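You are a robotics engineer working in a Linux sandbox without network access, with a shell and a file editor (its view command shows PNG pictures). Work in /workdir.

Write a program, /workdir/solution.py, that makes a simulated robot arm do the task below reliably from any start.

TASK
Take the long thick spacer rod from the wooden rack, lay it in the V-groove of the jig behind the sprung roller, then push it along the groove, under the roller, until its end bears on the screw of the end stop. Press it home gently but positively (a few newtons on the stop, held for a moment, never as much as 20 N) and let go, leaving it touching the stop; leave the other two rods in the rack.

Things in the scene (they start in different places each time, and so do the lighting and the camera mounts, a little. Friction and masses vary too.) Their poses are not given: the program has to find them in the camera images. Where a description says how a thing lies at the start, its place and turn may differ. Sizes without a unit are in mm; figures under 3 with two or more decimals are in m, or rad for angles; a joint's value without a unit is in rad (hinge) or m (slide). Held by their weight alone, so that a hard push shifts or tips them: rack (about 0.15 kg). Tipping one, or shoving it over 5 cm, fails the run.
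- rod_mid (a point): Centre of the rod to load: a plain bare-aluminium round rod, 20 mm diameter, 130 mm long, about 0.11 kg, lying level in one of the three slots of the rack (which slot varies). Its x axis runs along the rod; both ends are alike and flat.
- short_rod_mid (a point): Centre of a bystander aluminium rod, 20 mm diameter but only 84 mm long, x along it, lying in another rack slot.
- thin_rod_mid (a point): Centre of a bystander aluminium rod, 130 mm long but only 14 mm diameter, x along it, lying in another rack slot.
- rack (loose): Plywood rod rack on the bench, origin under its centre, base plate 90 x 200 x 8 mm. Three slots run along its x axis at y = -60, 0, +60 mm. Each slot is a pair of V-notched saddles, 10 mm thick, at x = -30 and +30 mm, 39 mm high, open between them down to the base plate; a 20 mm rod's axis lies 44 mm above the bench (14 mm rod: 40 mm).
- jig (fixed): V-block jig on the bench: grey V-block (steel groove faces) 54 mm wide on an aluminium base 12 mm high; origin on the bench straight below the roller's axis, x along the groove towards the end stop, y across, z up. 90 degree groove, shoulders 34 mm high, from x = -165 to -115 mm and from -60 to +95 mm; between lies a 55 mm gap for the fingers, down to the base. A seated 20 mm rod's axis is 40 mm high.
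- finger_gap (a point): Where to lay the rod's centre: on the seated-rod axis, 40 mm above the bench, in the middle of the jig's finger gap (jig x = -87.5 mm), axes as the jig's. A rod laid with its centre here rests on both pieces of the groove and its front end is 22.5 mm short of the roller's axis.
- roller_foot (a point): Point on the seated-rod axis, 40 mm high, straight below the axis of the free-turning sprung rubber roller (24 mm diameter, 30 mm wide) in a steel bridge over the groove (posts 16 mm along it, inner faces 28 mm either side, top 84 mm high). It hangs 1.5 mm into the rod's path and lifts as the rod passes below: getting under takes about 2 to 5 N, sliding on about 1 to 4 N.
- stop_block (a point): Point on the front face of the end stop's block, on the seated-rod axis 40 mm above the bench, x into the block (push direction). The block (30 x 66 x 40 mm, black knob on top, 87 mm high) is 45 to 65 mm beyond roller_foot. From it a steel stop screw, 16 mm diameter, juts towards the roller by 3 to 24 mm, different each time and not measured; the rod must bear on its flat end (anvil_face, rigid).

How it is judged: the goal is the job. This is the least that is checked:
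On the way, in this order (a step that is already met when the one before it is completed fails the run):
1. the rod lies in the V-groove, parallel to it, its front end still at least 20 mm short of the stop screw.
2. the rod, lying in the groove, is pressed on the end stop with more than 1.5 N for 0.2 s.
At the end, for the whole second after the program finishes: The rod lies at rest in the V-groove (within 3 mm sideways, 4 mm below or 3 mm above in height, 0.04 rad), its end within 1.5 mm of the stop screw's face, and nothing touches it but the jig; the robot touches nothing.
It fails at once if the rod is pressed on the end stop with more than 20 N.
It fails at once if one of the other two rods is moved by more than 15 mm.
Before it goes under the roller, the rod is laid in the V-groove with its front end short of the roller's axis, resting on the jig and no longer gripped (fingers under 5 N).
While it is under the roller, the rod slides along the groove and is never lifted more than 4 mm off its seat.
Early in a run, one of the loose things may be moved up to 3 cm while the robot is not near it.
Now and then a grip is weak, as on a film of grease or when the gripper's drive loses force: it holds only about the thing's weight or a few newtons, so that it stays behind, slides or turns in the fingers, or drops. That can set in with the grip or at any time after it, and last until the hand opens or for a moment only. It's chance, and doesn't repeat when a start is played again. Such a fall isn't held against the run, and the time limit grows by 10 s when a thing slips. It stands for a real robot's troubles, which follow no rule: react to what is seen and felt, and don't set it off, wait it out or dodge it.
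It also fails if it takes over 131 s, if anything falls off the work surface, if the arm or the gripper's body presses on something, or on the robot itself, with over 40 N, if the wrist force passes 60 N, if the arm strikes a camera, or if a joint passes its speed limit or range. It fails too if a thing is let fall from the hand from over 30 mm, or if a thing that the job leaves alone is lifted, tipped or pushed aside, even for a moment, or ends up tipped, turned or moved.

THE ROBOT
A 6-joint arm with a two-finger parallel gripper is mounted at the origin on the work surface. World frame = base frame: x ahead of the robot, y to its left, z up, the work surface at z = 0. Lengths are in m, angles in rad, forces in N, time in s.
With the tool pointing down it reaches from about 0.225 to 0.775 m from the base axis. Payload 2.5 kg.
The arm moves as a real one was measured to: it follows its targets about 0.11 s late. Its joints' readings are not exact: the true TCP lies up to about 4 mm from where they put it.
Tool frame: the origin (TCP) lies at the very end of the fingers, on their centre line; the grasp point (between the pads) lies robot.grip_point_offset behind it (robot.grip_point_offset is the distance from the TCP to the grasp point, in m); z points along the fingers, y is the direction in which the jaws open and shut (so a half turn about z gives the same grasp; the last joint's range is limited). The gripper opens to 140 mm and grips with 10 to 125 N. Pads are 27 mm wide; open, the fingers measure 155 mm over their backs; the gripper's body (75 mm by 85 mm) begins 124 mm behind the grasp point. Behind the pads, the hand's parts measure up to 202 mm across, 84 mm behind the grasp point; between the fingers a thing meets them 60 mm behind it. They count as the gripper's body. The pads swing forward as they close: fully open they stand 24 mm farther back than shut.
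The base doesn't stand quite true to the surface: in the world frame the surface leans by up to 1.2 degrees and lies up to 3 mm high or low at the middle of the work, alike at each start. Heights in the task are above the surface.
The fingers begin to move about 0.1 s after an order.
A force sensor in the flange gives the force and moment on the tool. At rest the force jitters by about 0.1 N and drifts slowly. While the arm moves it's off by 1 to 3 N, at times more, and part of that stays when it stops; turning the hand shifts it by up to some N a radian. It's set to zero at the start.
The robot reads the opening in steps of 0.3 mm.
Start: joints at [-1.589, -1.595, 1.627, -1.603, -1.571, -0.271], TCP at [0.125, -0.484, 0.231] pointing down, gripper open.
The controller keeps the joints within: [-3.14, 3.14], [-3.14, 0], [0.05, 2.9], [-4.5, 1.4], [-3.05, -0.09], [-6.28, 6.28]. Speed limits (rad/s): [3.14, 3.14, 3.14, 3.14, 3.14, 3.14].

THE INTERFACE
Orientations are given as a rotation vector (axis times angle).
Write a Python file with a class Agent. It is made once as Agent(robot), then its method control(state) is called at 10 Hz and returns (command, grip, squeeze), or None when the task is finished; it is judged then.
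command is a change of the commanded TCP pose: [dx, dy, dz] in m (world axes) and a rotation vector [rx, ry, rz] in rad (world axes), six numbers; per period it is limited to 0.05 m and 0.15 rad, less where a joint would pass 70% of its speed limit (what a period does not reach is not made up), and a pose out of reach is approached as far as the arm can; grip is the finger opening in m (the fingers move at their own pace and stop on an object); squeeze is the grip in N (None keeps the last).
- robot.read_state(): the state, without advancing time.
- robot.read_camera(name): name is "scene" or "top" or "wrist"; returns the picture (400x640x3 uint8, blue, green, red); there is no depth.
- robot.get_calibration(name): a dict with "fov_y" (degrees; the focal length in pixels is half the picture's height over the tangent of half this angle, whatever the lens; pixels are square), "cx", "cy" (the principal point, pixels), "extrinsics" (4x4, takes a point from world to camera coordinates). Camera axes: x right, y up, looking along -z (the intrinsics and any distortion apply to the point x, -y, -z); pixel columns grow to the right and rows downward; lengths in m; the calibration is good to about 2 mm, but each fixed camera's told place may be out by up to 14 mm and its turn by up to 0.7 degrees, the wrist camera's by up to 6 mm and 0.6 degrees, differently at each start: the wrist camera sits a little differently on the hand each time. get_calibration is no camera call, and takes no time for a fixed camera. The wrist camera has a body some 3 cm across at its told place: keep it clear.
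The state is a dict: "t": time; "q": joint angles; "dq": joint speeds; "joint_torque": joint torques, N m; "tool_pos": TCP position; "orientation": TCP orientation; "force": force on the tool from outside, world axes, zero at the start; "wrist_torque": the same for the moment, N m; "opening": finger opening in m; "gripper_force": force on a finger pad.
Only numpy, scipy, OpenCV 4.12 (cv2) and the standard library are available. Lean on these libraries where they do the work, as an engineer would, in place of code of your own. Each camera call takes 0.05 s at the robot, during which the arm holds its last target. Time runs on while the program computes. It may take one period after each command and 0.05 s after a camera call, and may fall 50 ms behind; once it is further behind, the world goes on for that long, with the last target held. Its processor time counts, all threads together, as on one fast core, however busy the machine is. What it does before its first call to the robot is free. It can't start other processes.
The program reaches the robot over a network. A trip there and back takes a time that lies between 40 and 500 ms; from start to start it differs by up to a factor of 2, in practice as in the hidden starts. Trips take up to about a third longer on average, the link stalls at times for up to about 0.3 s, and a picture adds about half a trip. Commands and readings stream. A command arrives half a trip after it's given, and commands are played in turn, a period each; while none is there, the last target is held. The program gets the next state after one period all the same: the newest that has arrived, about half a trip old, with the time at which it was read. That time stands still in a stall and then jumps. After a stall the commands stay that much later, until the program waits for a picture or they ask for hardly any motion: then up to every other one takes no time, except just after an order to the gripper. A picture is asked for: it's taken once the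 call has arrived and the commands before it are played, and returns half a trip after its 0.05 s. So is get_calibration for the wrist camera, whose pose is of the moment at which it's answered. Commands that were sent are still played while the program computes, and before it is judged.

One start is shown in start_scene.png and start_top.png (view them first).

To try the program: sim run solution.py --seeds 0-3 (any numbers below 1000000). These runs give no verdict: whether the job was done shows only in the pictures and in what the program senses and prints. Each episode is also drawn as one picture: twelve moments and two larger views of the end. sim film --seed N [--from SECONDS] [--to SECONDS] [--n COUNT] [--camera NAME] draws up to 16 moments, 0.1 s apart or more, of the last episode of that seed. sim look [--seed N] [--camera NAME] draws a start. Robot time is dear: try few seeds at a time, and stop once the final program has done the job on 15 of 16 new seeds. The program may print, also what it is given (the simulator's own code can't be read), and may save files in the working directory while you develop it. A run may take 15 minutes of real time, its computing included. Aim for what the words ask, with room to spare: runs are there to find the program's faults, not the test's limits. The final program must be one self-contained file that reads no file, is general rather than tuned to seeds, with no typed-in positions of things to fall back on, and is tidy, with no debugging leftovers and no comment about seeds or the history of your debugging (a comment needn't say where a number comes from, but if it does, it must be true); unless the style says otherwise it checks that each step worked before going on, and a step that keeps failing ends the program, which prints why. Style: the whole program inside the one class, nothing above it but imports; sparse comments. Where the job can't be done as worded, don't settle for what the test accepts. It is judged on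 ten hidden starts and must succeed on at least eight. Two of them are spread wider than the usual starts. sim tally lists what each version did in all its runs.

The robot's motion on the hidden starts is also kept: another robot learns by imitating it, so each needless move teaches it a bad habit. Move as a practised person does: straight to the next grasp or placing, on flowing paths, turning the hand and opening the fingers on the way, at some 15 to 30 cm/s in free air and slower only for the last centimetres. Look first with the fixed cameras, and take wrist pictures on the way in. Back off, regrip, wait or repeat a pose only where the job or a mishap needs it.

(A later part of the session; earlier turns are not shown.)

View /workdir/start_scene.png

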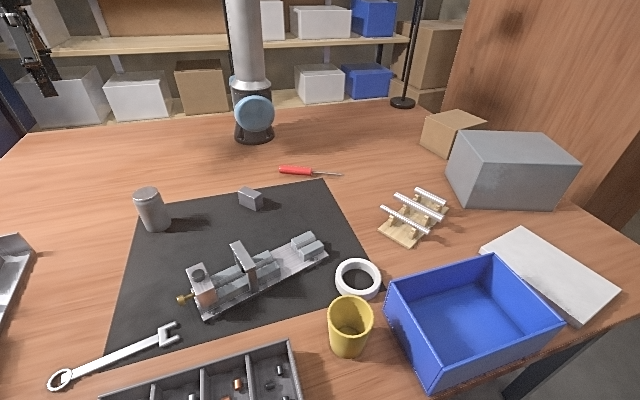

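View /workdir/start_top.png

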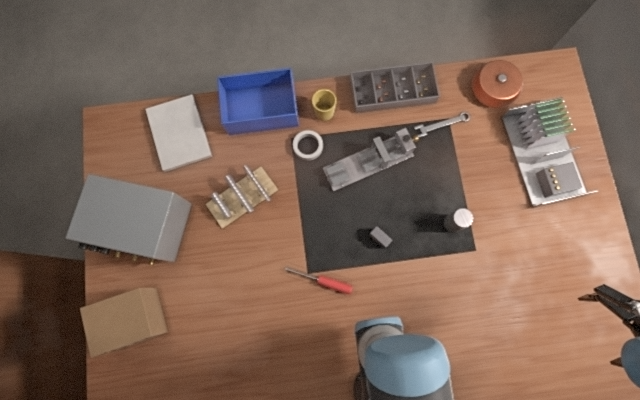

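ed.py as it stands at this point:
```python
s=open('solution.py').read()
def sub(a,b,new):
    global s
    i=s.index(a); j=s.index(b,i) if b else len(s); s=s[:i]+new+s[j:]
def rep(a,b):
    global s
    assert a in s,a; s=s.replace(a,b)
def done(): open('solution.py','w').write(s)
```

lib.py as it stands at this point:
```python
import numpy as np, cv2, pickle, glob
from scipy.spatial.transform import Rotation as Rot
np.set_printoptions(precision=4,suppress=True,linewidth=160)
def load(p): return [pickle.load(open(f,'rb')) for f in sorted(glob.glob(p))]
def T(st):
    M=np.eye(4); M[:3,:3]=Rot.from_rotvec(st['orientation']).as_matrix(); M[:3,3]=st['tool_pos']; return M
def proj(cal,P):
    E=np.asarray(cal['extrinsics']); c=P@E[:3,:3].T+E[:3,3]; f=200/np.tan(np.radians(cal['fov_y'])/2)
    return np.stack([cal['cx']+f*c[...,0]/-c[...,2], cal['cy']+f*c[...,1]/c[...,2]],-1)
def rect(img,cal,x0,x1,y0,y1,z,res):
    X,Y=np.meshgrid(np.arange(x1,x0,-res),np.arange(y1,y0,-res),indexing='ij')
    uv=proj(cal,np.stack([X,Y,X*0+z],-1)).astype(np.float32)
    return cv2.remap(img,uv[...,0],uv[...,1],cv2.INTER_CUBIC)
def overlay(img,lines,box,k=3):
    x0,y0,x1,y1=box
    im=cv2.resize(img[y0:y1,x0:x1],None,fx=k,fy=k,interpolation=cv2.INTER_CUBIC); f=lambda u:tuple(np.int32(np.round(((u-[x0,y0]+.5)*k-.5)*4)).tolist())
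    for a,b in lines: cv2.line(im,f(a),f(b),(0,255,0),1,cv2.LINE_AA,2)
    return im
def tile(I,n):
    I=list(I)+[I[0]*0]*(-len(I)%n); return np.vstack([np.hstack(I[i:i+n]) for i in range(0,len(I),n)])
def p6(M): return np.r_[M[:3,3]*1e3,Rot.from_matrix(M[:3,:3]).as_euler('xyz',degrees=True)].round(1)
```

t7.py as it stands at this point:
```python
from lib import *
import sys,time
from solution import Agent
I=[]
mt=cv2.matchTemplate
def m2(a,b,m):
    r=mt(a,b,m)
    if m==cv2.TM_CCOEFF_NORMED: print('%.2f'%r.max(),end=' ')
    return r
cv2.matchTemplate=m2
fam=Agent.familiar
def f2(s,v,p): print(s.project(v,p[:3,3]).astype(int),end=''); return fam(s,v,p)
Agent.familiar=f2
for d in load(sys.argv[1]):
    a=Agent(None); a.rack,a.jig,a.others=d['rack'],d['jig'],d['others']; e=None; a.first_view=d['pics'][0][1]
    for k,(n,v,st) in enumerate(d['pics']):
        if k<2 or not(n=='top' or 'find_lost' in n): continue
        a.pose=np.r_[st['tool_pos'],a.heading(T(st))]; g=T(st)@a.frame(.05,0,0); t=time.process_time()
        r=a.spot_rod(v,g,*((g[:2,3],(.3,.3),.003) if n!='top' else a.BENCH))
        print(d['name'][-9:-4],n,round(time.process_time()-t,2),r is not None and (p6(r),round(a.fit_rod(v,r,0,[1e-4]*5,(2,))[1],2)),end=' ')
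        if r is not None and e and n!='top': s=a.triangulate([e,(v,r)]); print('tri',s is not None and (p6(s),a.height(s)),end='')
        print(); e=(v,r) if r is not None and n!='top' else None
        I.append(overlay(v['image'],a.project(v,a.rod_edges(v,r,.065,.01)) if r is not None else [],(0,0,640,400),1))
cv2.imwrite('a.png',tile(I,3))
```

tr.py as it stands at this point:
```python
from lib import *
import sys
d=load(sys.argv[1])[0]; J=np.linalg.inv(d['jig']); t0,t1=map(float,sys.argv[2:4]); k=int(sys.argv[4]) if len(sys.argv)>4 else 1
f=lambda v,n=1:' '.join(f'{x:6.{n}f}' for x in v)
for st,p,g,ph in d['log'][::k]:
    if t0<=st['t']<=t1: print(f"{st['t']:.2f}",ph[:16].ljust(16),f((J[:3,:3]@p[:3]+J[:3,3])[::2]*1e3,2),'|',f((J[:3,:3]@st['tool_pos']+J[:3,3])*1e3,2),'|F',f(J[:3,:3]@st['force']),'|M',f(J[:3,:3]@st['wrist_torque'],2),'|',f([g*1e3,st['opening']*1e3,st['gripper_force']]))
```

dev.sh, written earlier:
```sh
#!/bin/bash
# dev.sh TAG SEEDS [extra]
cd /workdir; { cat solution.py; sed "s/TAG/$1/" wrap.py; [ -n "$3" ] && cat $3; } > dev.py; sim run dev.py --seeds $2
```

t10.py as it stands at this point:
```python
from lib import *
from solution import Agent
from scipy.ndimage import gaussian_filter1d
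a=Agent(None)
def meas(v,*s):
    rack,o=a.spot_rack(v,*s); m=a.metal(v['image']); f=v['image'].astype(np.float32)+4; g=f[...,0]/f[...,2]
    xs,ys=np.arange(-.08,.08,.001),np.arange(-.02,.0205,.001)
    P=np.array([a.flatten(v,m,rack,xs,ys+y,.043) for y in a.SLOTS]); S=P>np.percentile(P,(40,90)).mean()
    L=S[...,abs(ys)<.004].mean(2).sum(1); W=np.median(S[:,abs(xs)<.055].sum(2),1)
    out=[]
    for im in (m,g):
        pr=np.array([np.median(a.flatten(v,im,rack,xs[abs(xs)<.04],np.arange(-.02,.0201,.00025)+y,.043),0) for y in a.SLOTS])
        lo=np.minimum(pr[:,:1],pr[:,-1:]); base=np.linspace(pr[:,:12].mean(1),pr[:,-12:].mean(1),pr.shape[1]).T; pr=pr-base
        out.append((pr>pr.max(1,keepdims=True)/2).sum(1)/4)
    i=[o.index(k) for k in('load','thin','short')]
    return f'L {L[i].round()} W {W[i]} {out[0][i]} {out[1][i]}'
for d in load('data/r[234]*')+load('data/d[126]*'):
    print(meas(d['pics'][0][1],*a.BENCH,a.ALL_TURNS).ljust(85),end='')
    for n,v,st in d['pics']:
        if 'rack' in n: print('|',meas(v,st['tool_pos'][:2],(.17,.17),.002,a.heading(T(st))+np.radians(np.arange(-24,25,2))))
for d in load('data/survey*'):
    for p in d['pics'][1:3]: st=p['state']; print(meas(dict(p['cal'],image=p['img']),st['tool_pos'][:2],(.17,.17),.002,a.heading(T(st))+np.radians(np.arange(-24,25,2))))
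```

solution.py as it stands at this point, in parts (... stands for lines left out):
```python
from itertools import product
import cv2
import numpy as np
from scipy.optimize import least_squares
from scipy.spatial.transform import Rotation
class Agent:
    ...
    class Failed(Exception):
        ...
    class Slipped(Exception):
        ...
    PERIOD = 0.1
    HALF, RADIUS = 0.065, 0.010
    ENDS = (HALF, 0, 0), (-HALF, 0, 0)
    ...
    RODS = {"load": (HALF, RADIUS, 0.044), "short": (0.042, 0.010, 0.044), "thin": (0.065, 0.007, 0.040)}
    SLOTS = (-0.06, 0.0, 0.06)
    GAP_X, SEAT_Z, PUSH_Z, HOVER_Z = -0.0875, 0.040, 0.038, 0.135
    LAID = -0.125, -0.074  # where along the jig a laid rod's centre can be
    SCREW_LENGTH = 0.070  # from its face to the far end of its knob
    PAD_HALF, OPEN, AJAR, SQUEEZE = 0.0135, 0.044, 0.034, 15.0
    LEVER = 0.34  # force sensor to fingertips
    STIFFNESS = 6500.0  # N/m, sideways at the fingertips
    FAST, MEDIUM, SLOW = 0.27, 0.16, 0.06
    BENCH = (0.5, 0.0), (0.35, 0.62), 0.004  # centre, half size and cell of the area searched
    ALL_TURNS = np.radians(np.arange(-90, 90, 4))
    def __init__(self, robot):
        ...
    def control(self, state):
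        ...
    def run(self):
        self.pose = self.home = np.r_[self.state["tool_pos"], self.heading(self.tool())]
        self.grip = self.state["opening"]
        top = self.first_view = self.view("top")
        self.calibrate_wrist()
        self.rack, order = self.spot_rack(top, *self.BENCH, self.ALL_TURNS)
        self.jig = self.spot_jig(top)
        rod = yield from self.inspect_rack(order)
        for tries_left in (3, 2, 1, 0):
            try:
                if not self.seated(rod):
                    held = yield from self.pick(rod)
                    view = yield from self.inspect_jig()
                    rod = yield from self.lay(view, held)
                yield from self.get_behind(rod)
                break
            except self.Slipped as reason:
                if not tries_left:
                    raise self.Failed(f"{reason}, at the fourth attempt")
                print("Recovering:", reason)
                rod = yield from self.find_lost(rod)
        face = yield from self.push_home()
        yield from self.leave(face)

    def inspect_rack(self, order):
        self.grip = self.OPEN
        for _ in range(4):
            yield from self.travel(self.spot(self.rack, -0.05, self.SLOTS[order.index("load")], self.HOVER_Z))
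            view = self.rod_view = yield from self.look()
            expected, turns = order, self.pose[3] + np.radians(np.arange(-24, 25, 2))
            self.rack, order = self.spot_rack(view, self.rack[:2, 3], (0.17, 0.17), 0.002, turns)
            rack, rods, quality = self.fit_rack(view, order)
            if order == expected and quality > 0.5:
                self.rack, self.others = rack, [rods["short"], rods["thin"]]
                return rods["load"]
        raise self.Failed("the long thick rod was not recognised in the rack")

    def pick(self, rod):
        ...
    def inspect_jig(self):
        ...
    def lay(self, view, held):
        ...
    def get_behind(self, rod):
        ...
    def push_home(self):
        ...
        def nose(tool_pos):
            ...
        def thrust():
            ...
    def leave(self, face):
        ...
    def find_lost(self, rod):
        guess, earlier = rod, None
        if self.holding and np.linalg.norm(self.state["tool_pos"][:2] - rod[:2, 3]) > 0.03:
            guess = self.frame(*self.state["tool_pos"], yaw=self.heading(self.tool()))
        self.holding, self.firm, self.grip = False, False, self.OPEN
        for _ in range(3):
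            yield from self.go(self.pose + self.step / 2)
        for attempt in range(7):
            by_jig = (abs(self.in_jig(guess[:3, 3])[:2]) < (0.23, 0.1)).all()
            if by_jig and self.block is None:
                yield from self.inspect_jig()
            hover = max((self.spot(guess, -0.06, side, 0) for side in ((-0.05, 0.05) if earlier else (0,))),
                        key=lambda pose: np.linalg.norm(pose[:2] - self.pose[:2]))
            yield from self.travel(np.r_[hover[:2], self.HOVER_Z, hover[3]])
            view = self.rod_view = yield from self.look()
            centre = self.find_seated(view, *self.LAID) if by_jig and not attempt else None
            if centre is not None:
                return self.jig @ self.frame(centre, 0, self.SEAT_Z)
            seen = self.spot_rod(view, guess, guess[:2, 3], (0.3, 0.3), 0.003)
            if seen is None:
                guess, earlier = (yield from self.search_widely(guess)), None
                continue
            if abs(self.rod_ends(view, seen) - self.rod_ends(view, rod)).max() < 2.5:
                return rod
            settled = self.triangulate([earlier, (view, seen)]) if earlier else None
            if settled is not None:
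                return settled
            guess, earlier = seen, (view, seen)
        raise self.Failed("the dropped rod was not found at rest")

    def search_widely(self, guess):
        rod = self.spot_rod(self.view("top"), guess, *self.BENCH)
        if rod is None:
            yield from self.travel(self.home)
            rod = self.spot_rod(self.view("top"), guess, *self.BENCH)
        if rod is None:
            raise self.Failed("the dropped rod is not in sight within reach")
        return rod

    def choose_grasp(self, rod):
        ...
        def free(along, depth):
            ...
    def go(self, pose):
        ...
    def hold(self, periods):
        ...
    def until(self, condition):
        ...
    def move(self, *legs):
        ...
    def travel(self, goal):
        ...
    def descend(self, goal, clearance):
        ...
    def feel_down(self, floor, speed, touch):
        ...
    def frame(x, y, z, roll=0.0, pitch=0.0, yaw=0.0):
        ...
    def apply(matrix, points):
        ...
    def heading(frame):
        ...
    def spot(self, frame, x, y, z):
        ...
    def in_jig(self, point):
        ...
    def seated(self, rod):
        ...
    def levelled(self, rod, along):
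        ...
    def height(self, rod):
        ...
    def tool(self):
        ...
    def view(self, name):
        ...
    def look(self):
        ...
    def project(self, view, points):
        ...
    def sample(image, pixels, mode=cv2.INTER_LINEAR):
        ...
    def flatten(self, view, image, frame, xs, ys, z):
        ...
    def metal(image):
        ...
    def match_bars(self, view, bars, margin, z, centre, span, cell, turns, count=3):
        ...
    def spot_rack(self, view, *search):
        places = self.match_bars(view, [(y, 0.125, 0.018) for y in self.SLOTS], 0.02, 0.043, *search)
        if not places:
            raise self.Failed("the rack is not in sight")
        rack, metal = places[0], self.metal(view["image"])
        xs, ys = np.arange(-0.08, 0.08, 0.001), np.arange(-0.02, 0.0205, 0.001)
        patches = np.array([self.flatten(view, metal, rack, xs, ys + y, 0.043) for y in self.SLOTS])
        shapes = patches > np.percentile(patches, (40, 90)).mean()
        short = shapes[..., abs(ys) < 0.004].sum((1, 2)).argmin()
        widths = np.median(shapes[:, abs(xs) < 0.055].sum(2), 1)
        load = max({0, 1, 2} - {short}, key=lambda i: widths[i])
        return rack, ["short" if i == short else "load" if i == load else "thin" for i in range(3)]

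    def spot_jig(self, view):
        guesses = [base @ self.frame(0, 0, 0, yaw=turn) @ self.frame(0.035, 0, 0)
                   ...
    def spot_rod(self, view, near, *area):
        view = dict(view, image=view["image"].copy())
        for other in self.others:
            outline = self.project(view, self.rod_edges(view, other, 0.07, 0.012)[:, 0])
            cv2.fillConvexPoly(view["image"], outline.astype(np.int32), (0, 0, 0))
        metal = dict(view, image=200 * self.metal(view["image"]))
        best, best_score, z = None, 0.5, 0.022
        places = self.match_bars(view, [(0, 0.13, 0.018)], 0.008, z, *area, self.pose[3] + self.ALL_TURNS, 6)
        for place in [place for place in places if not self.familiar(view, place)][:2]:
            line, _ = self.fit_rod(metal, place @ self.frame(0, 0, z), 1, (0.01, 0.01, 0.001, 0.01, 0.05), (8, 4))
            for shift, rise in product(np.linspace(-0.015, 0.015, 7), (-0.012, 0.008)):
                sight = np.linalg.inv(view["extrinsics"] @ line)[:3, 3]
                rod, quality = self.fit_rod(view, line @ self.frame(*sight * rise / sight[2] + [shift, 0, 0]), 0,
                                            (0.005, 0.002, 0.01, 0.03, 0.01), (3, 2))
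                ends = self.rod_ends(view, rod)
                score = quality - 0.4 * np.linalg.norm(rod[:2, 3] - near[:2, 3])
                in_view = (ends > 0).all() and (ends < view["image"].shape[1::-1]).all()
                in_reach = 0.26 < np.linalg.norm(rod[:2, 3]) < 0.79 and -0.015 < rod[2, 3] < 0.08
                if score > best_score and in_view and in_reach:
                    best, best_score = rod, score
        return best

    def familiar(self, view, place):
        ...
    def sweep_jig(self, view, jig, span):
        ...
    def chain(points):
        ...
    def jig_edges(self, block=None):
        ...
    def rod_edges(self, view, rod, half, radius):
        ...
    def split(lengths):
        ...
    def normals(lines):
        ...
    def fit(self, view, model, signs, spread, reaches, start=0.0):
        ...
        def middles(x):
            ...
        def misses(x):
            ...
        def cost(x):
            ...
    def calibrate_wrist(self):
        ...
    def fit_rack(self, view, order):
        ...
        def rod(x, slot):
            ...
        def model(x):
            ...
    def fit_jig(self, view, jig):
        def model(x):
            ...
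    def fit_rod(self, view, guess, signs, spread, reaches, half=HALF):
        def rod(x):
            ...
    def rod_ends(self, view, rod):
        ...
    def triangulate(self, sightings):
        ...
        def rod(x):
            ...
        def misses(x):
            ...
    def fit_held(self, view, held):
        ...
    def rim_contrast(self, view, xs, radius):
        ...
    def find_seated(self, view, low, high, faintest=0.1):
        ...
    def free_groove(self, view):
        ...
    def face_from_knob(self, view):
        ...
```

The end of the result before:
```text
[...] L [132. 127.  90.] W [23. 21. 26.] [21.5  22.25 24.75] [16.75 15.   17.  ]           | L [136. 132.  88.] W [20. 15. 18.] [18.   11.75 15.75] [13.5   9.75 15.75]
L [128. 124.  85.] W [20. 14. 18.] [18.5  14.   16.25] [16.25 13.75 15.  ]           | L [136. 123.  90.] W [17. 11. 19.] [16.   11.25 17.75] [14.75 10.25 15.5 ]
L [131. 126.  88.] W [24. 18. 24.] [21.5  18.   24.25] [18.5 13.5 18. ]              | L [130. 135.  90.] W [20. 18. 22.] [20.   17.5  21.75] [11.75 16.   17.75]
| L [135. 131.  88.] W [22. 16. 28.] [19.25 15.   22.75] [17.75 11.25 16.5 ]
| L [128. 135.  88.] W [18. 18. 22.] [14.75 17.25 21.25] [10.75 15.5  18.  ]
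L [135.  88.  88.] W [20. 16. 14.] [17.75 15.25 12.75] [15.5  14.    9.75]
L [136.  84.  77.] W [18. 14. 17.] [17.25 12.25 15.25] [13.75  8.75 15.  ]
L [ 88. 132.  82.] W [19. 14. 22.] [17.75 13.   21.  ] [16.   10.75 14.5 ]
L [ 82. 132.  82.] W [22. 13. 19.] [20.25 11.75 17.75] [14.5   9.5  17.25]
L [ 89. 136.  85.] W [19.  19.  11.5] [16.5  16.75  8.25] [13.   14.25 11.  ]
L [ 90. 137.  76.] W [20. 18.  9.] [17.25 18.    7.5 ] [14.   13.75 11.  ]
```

```bash
cd /workdir; python3 - <<'E'
from ed import *
sub("        rack, metal = places[0]","        load = max(",'''        rack, metal = places[0], self.metal(view["image"])
        blueness = (view["image"][..., 0] + np.float32(4)) / (view["image"][..., 2] + np.float32(4))
        xs, ys = np.arange(-0.062, 0.0625, 0.001), np.arange(-0.02, 0.0201, 0.00025)
        ends, widths = [], []
        for y in self.SLOTS:
            ends.append(self.flatten(view, metal, rack, xs[abs(xs) > 0.048], y + ys[abs(ys) < 0.004], 0.043).mean())
            profile = np.median(self.flatten(view, blueness, rack, xs[abs(xs) < 0.04], y + ys, 0.043), 0)
            profile -= np.linspace(profile[:12].mean(), profile[-12:].mean(), len(ys))
            widths.append(np.sum(profile > profile.max() / 2))
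        short = np.argmin(ends)
''')
sub("    def inspect_rack(","    def pick(",'''    def inspect_rack(self):
        self.grip = self.OPEN
        for _ in range(4):
            yield from self.travel(self.spot(self.rack, -0.05, self.SLOTS[self.order.index("load")], self.HOVER_Z))
            view = self.rod_view = yield from self.look()
            turns = self.pose[3] + np.radians(np.arange(-24, 25, 2))
            self.rack, measured = self.spot_rack(view, self.rack[:2, 3], (0.17, 0.17), 0.002, turns)
            swapped = tuple({"load": "thin", "thin": "load"}.get(name, name) for name in measured)
            votes = self.order, measured
            fits = {order: self.fit_rack(view, order) for order in sorted({*votes, swapped})}
            self.order = max(fits, key=lambda order: fits[order][2] + 0.02 * votes.count(order))
            rack, rods, quality = fits[self.order]
            if self.order in votes and quality > 0.5:
                self.rack, self.others = rack, [rods["short"], rods["thin"]]
                return rods["load"]
        raise self.Failed("the long thick rod was not recognised in the rack")

''')
rep('''return rack, ["short" if i == short else "load" if i == load else "thin" for i in range(3)]''','''return rack, tuple("short" if i == short else "load" if i == load else "thin" for i in range(3))''')
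rep("self.rack, order = self.spot_rack(top","self.rack, self.order = self.spot_rack(top")
rep("self.inspect_rack(order)","self.inspect_rack()")
rep("for tries_left in (3, 2, 1, 0):","for tries_left in reversed(range(6)):"); rep("at the fourth attempt","again and again")
rep('''            seen = self.spot_rod(view, guess, guess[:2, 3]''','''            in_slot = self.find_in_slot(view) if np.linalg.norm(guess[:2, 3] - self.rack[:2, 3]) < 0.1 else None
            if in_slot is not None:
                return in_slot
            seen = self.spot_rod(view, guess, guess[:2, 3]''')
rep("    def search_widely(",'''    def find_in_slot(self, view):
        rack, rods, quality = self.fit_rack(view, self.order)
        xs = np.linspace(-0.06, 0.06, 25)
        shine = self.flatten(view, self.metal(view["image"]), rods["load"], xs, np.array([-0.003, 0, 0.003]), 0)
        if quality < 0.6 or shine.mean(1).min() < 0.7:
            return None
        self.rack, self.firm = rack, True
        return rods["load"]

    def search_widely(''')
rep("np.linspace(-0.015, 0.015, 7), (-0.012, 0.008))","np.linspace(-0.015, 0.015, 7), (-0.012, 0.005, 0.022))")
done()
E
cat > t11.py <<'E'
from lib import *
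from solution import Agent
a=Agent(None)
def one(v,st,top):
    a.rack,o=a.spot_rack(v,st['tool_pos'][:2],(.17,.17),.002,a.heading(T(st))+np.radians(np.arange(-24,25,2)))
    sw=tuple({"load": "thin", "thin": "load"}.get(n,n) for n in o); R,rods,q=a.fit_rack(v,o); q2=a.fit_rack(v,sw)[2]; q3=a.fit_rack(v,top)[2]
    a.rack=R;a.order=top
    print(o==top,'%.2f %+.2f %+.2f'%(q,q-q2,q-q3),a.find_in_slot(v) is not None,end=' | ')
for d in load('data/r[1234]*')+load('data/d[126]*'):
    top=a.spot_rack(d['pics'][0][1],*a.BENCH,a.ALL_TURNS)[1]
    for n,v,st in d['pics']:
        if 'rack' in n or ('d6' in d['name'] and 'lost' in n): one(v,st,top)
print()
for d in load('data/survey*'):
    top=a.spot_rack(dict(d['pics'][0]['cal'],image=d['pics'][0]['img']),*a.BENCH,a.ALL_TURNS)[1]
    for p in d['pics'][1:3]: one(dict(p['cal'],image=p['img']),p['state'],top)
E
python3 t11.py; awk 'length>120' solution.py
```

```text
False 0.73 +0.10 +0.10 False | 
Traceback (most recent call last):
  File "/workdir/t11.py", line 10, in <module>
    top=a.spot_rack(d['pics'][0][1],*a.BENCH,a.ALL_TURNS)[1]
        ~~~~~~~~~~~^^^^^^^^^^^^^^^^^^^^^^^^^^^^^^^^^^^^^^
  File "/workdir/solution.py", line 437, in spot_rack
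    raise self.Failed("the rack is not in sight")
solution.Agent.Failed: the rack is not in sight
```

```bash
cd /workdir; sed -i "s/a.spot_rack(d\['pics'\]\[0\]\[1\],/a.spot_rack([p[1] for p in d['pics'] if p[0]=='top'][0],/" t11.py; python3 t11.py; python3 t7.py 'data/d[14]*' | sed 's/.*find_lost[a-z/]*//;s/np.float64//g;s/array//g'
```

```text
True 0.73 +0.10 +0.00 True | True 0.79 +0.16 +0.00 True | True 0.72 +0.09 +0.00 True | True 0.86 +0.18 +0.00 True | True 0.82 +0.17 +0.00 True | True 0.74 +0.11 +0.00 True | True 0.76 +0.16 +0.00 True | True 0.89 +0.16 +0.00 True | True 0.77 +0.13 +0.00 True | True 0.84 +0.19 +0.00 True | True 0.71 +0.08 +0.00 True | True 0.85 +0.19 +0.00 True | True 0.82 +0.21 +0.00 True | True 0.89 +0.19 +0.00 True | True 0.82 +0.26 +0.00 True | True 0.75 +0.10 +0.00 True | True 0.76 +0.15 +0.00 True | True 0.79 +0.09 +0.00 True | True 0.73 +0.08 +0.00 True | True 0.79 +0.15 +0.00 True | True 0.75 +0.11 +0.00 True | True 0.79 +0.13 +0.00 True | True 0.84 +0.17 +0.00 True | True 0.76 +0.10 +0.00 True | True 0.84 +0.20 +0.00 True | True 0.78 +0.10 +0.00 True | True 0.68 +0.10 +0.00 False | True 0.74 +0.08 +0.00 True | True 0.77 +0.10 +0.00 True | True 0.82 +0.16 +0.00 True | True 0.75 +0.25 +0.00 True | True 0.81 +0.15 +0.00 True | True 0.78 +0.12 +0.00 True | True 0.83 +0.17 +0.00 True | True 0.73 +0.16 +0.00 True | True 0.82 +0.15 +0.00 True | True 0.78 +0.12 +0.00 True | True 0.79 +0.15 +0.00 True | True 0.85 +0.19 +0.00 True | True 0.82 +0.18 +0.00 True | True 0.86 +0.15 +0.00 True | True 0.86 +0.18 +0.00 True | True 0.84 +0.24 +0.00 True | 
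True 0.72 +0.02 +0.00 True | True 0.68 +0.07 +0.00 True | True 0.74 +0.21 +0.00 False | True 0.73 +0.16 +0.00 False | True 0.73 +0.10 +0.00 True | True 0.69 +0.05 +0.00 True |  0.87 (([478.8, 184. ,   2.2,   0. ,   0.1, -52. ]), (0.67)) 
 0.89 (([477.4, 178.9,  12.4,  -0. ,   0.3, -51.9]), (0.7)) tri (([477.9, 179.9,  11.7,   0. ,   0. , -52. ]), (0.010014967148607268))
 0.86 (([473.3, 177. ,  20.5,  -0. ,   0. , -55.6]), (0.51)) tri False
 0.84 (([ 714.8,  286.1,   29.1,   -0. ,    0.2, -101. ]), (0.73)) 
 0.9 (([507.9,  85.2,  10.9,   0. ,   0.2, -93.5]), (1.0)) tri False
 0.87 (([ 499.2,   33.5,   16.4,    0. ,    0. , -114.6]), (0.65)) 
 0.81 (([ 491.2,   10. ,   19.9,    0. ,   -0.8, -113.9]), (0.89)) tri False
 0.94 (([ 695.9,   88.1,    7.9,    0. ,   -0.9, -108.9]), (0.91)) 
 0.87 (([ 696.8,   86.3,    9.2,    0. ,   -0.2, -113.8]), (0.74)) tri (([ 695.9,   87.5,    4.9,    0. ,    0. , -111.4]), (0.009991447971671692))
 0.83 (([ 695.5,   86.6,    8.8,   -0. ,    0.3, -108.3]), (0.93)) tri (([ 695.9,   86.7,    4.9,    0. ,    0. , -111.1]), (0.010003024880235016))
 0.85 (([ 695.2,   86.4,    9. ,   -0. ,    0.9, -110.9]), (0.89)) tri (([ 695.2,   86.8,    4.9,    0. ,    0. , -109.5]), (0.009998789098915323))
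 0.78 (([ 695.6,   86.6,    9.3,   -0. ,    0.2, -108.4]), (0.92)) tri (([ 695.2,   86.8,    4.9,    0. ,    0. , -109.6]), (0.009996882074486632))
 0.86 (([ 695.1,   86.5,    9. ,   -0. ,    0.3, -110.7]), (0.9)) tri (([ 695.1,   86.8,    4.9,    0. ,    0. , -109.5]), (0.009999951623785608))
 0.88 (([ 710.9,  -87.1,   38.5,   -0. ,    0.4, -105.4]), (0.49)) 
_widely/inspect_jig/look/look/hold/go 0.86 False 
 0.83 (([477.3,  -1.5,  19.6,  -0. ,  -0.4, -85.3]), (0.75)) 
 0.9 (([473.6,  -8. ,  13.3,  -0. ,   0.2, -89.7]), (0.81)) tri False
 0.92 (([480.3,  -6.9,  12.2,  -0. ,  -0.4, -82.6]), (0.76)) tri (([478. ,  -4.7,  33.7,   0. , -18. , -84.9]), (0.0329541143588591))
_jig/look/look/hold/go 0.85 (([ 590. ,   83.6,   32. ,   -0. ,   -0.1, -116.5]), (0.69)) tri False
```

```bash
cd /workdir; python3 - <<'E'
from ed import *
rep("for place in [place for place in places if not self.familiar(view, place)][:2]:","for rank, place in enumerate([place for place in places if not self.familiar(view, place)][:2]):")
rep("score = quality - 0.4 *","score = quality - 0.2 * rank - 0.4 *")
rep("None, 0.5, 0.022","None, 0.48, 0.022")
done()
E
python3 t7.py 'data/d1*' | sed 's/.*find_lost[a-z/]*//;s/np.float64//g;s/array//g'; sim run solution.py --seeds 2000-2007
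```

```text
 0.89 (([478.8, 184. ,   2.2,   0. ,   0.1, -52. ]), (0.67)) 
 0.91 (([477.4, 178.9,  12.4,  -0. ,   0.3, -51.9]), (0.7)) tri (([477.9, 179.9,  11.7,   0. ,   0. , -52. ]), (0.010014967148607268))
 0.85 (([473.3, 177. ,  20.5,  -0. ,   0. , -55.6]), (0.51)) tri False
 0.88 (([501.9,  85.2,   8.6,   0. ,  -1.2, -97.4]), (0.59)) 
 0.85 (([507.9,  85.2,  10.9,   0. ,   0.2, -93.5]), (1.0)) tri (([508.3,  84.8,  20.4,   0. ,  -8.5, -93.2]), (0.019513216448960938))
 0.87 (([ 499.2,   33.5,   16.4,    0. ,    0. , -114.6]), (0.65)) 
 0.72 (([ 491.2,   10. ,   19.9,    0. ,   -0.8, -113.9]), (0.89)) tri False
seed 2000: ran (21.92 s, 0.77 s of it while the program computed)
  peaks (forces smoothed over 0.04 s; joint_speed as a share of its limit): {'wrist_N': 51.41, 'joint_speed': 0.28}
  printed:
    Stopped: the rod jammed on its way under the roller
seed 2001: ran (26.82 s, 0.71 s of it while the program computed)
  peaks (forces smoothed over 0.04 s; joint_speed as a share of its limit): {'wrist_N': 9.22, 'joint_speed': 0.25}
  printed:
    Done: the rod rests against the stop.
seed 2002: ran (28.44 s, 0.81 s of it while the program computed)
  peaks (forces smoothed over 0.04 s; joint_speed as a share of its limit): {'wrist_N': 7.33, 'joint_speed': 0.3}
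  printed:
    Done: the rod rests against the stop.
seed 2003: ran (28.06 s, 0.78 s of it while the program computed)
  peaks (forces smoothed over 0.04 s; joint_speed as a share of its limit): {'wrist_N': 14.44, 'joint_speed': 0.3}
  printed:
    Done: the rod rests against the stop.
seed 2004: ran (26.57 s, 0.79 s of it while the program computed)
  peaks (forces smoothed over 0.04 s; joint_speed as a share of its limit): {'wrist_N': 15.39, 'joint_speed': 0.28}
  printed:
    Done: the rod rests against the stop.
seed 2005: ran (27.35 s, 0.82 s of it while the program computed)
  peaks (forces smoothed over 0.04 s; joint_speed as a share of its limit): {'wrist_N': 9.02, 'joint_speed': 0.28}
  printed:
    Done: the rod rests against the stop.
seed 2006: ran (28.37 s, 0.77 s of it while the program computed)
  peaks (forces smoothed over 0.04 s; joint_speed as a share of its limit): {'wrist_N': 9.17, 'joint_speed': 0.29}
  printed:
    Done: the rod rests against the stop.
seed 2007: ran (26.24 s, 0.72 s of it while the program computed)
  peaks (forces smoothed over 0.04 s; joint_speed as a share of its limit): {'wrist_N': 10.07, 'joint_speed': 0.3}
  printed:
    Done: the rod rests against the stop.
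seed 2000 drawn, picture: /workdir/pics/film_58_2000.png
seed 2001 drawn, picture: /workdir/pics/film_58_2001.png
seed 2002 drawn, picture: /workdir/pics/film_58_2002.png
seed 2003 drawn, picture: /workdir/pics/film_58_2003.png
seed 2004 drawn, picture: /workdir/pics/film_58_2004.png
seed 2005 drawn, picture: /workdir/pics/film_58_2005.png
seed 2006 drawn, picture: /workdir/pics/film_58_2006.png
seed 2007 drawn, picture: /workdir/pics/film_58_2007.png
8 run
```

```bash
cd /workdir; ./dev.sh r5 2000-2000 | cut -c1-200; python3 -c "
from lib import *
from solution import Agent
a=Agent(None);d=load('data/r5*')[0];a.jig,a.block=d['jig'],d['block'];v=d['pics'][3][1]
print(d['block'],d['clear_to'],a.face_from_knob(v),p6(a.jig));print((a.rim_contrast(v,np.arange(.015,.07,.001),.008)*100).round())
L=[f[1] for f in d['fits'] if f[3]=='fit_jig'][0]
cv2.imwrite('a.png',np.hstack([overlay(v['image'],l,(270,0,440,200),5) for l in (L,[])]))"; python3 tr.py 'data/r5*' 18 23
```

View /workdir/a.png

View /workdir/pics/film_58_2000.png

```text
seed 2000: ran (21.82 s, 0.79 s of it while the program computed)
  peaks (forces smoothed over 0.04 s; joint_speed as a share of its limit): {'wrist_N': 53.95, 'joint_speed': 0.28}
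  printed:
    /workdir/data/r5_783092255602.pkl
    held shift -0.2 sag 1.5 True
    seated (-87.0, array([0.16, 0.44], dtype=float32))
    Stopped: the rod jammed on its way under the roller
    calibrate_wrist:1.00 fit_rack:0.53 fit_rack:0.58 fit_rack:0.51 fit_rack:0.80 fit_jig:0.91 fit_rod:0.67
seed 2000 drawn, picture: /workdir/pics/film_59_2000.png
1 run
0.058725809500897175 0.04172580950089719 (np.float64(0.03722580950089718), False) [590.5 -59.4  -4.3  -1.1  -0.2 -89.3]
[ 3.  2.  2.  2.  1.  0.  1.  2.  2.  3.  6. 10. 12. 11.  7.  4.  3.  3.  3.  1.  1.  1.  1.  1.  3.  3.  2.  2.  8. 11. 14. 12.  4.  2.  2.  1.  1.  1.  2.
  5.  6.  4.  2.  9. 13.  8.  2.  4. 19. 25. 12. 10.  9.  8.  8.  8.]
18.00 get_behind/look/ -173.00  38.00 | -172.45  -1.96  38.45 |F    5.8  -26.9   26.3 |M  -9.78  -1.83  -0.28 |    0.0   26.4   13.3
18.08 get_behind/look/ -173.00  38.00 | -172.44  -1.96  38.45 |F    5.8  -26.7   26.5 |M  -9.78  -1.82  -0.28 |    0.0   26.4   13.3
18.20 get_behind/look/ -173.00  38.00 | -172.44  -1.96  38.45 |F    5.6  -26.8   26.3 |M  -9.78  -1.83  -0.29 |    0.0   26.4   13.3
18.30 get_behind/look/ -173.00  38.00 | -172.45  -1.97  38.44 |F    5.6  -26.3   26.3 |M  -9.79  -1.82  -0.28 |    0.0   26.4   13.3
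18.39 get_behind/look/ -173.00  38.00 | -172.45  -1.96  38.45 |F    5.7  -26.7   26.3 |M  -9.78  -1.83  -0.28 |    0.0   26.4   13.3
18.44 get_behind/look/ -173.00  38.00 | -172.44  -1.96  38.45 |F    5.7  -26.8   26.2 |M  -9.78  -1.83  -0.29 |    0.0   26.4   13.3
18.60 get_behind/look/ -173.00  38.00 | -172.44  -1.96  38.45 |F    5.6  -26.7   26.6 |M  -9.78  -1.83  -0.29 |    0.0   26.4   13.3
18.71 get_behind/look/ -173.00  38.00 | -172.44  -1.96  38.45 |F    5.9  -27.0   26.4 |M  -9.78  -1.84  -0.29 |    0.0   26.4   13.3
18.79 get_behind/look/ -173.00  38.00 | -172.44  -1.96  38.45 |F    5.9  -26.8   26.3 |M  -9.78  -1.83  -0.28 |    0.0   26.4   13.3
18.90 push_home/push_h -172.39  38.45 | -172.44  -1.96  38.45 |F    5.7  -26.8   26.3 |M  -9.78  -1.83  -0.29 |    0.0   26.4   13.3
18.99 push_home/push_h -171.75  38.44 | -172.44  -1.96  38.45 |F    5.4  -26.8   26.0 |M  -9.79  -1.84  -0.27 |    0.0   26.4   13.3
19.09 push_home/push_h -169.75  38.43 | -172.44  -1.96  38.45 |F    6.0  -26.9   26.2 |M  -9.79  -1.84  -0.28 |    0.0   26.4   13.3
19.20 push_home/push_h -166.39  38.41 | -172.44  -1.96  38.45 |F    5.7  -27.0   26.3 |M  -9.79  -1.84  -0.28 |    0.0   26.4   13.3
19.30 push_home/push_h -162.44  38.38 | -172.43  -1.96  38.45 |F    5.5  -26.9   26.5 |M  -9.78  -1.83  -0.30 |    0.0   26.4   13.3
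19.40 push_home/push_h -158.44  38.36 | -172.32  -1.94  38.45 |F    5.0  -26.9   26.5 |M  -9.78  -1.67  -0.29 |    0.0   26.4   13.3
19.45 push_home/push_h -154.44  38.33 | -172.26  -1.95  38.45 |F    4.3  -26.6   26.6 |M  -9.78  -1.28  -0.30 |    0.0   26.4   13.4
19.60 push_home/push_h -154.78  38.34 | -171.62  -1.94  38.47 |F   -8.8  -26.7   27.9 |M  -9.83   3.05  -0.37 |    0.0   26.4   14.0
19.68 push_home/push_h -158.43  38.36 | -170.28  -1.75  38.62 |F   -9.2  -24.1   30.7 |M  -9.28   2.99  -0.30 |    0.0   19.7   14.7
19.81 push_home/push_h -166.30  38.41 | -167.45  -1.93  38.71 |F  -30.4  -31.1   35.2 |M -11.04  10.41  -0.21 |    0.0    7.8   19.8
19.89 push_home/push_h -173.66  38.45 | -162.06  -0.12  38.71 |F   -3.6   -1.1    1.2 |M  -0.14   0.79  -0.01 |    0.0    0.3    0.2
19.98 push_home/push_h -176.47  38.47 | -157.36   0.50  38.22 |F    1.0    0.4    0.4 |M  -0.01  -0.01  -0.06 |    0.0    0.0    0.1
20.06 push_home/push_h -176.62  38.47 | -155.64   0.55  38.04 |F    1.1    0.6    0.9 |M  -0.00   0.05  -0.05 |    0.0    0.0    0.1
20.20                  -176.62  38.47 | -158.50   0.50  38.02 |F    0.8    1.0    0.4 |M   0.02  -0.11  -0.07 |    0.0    0.0    0.0
```

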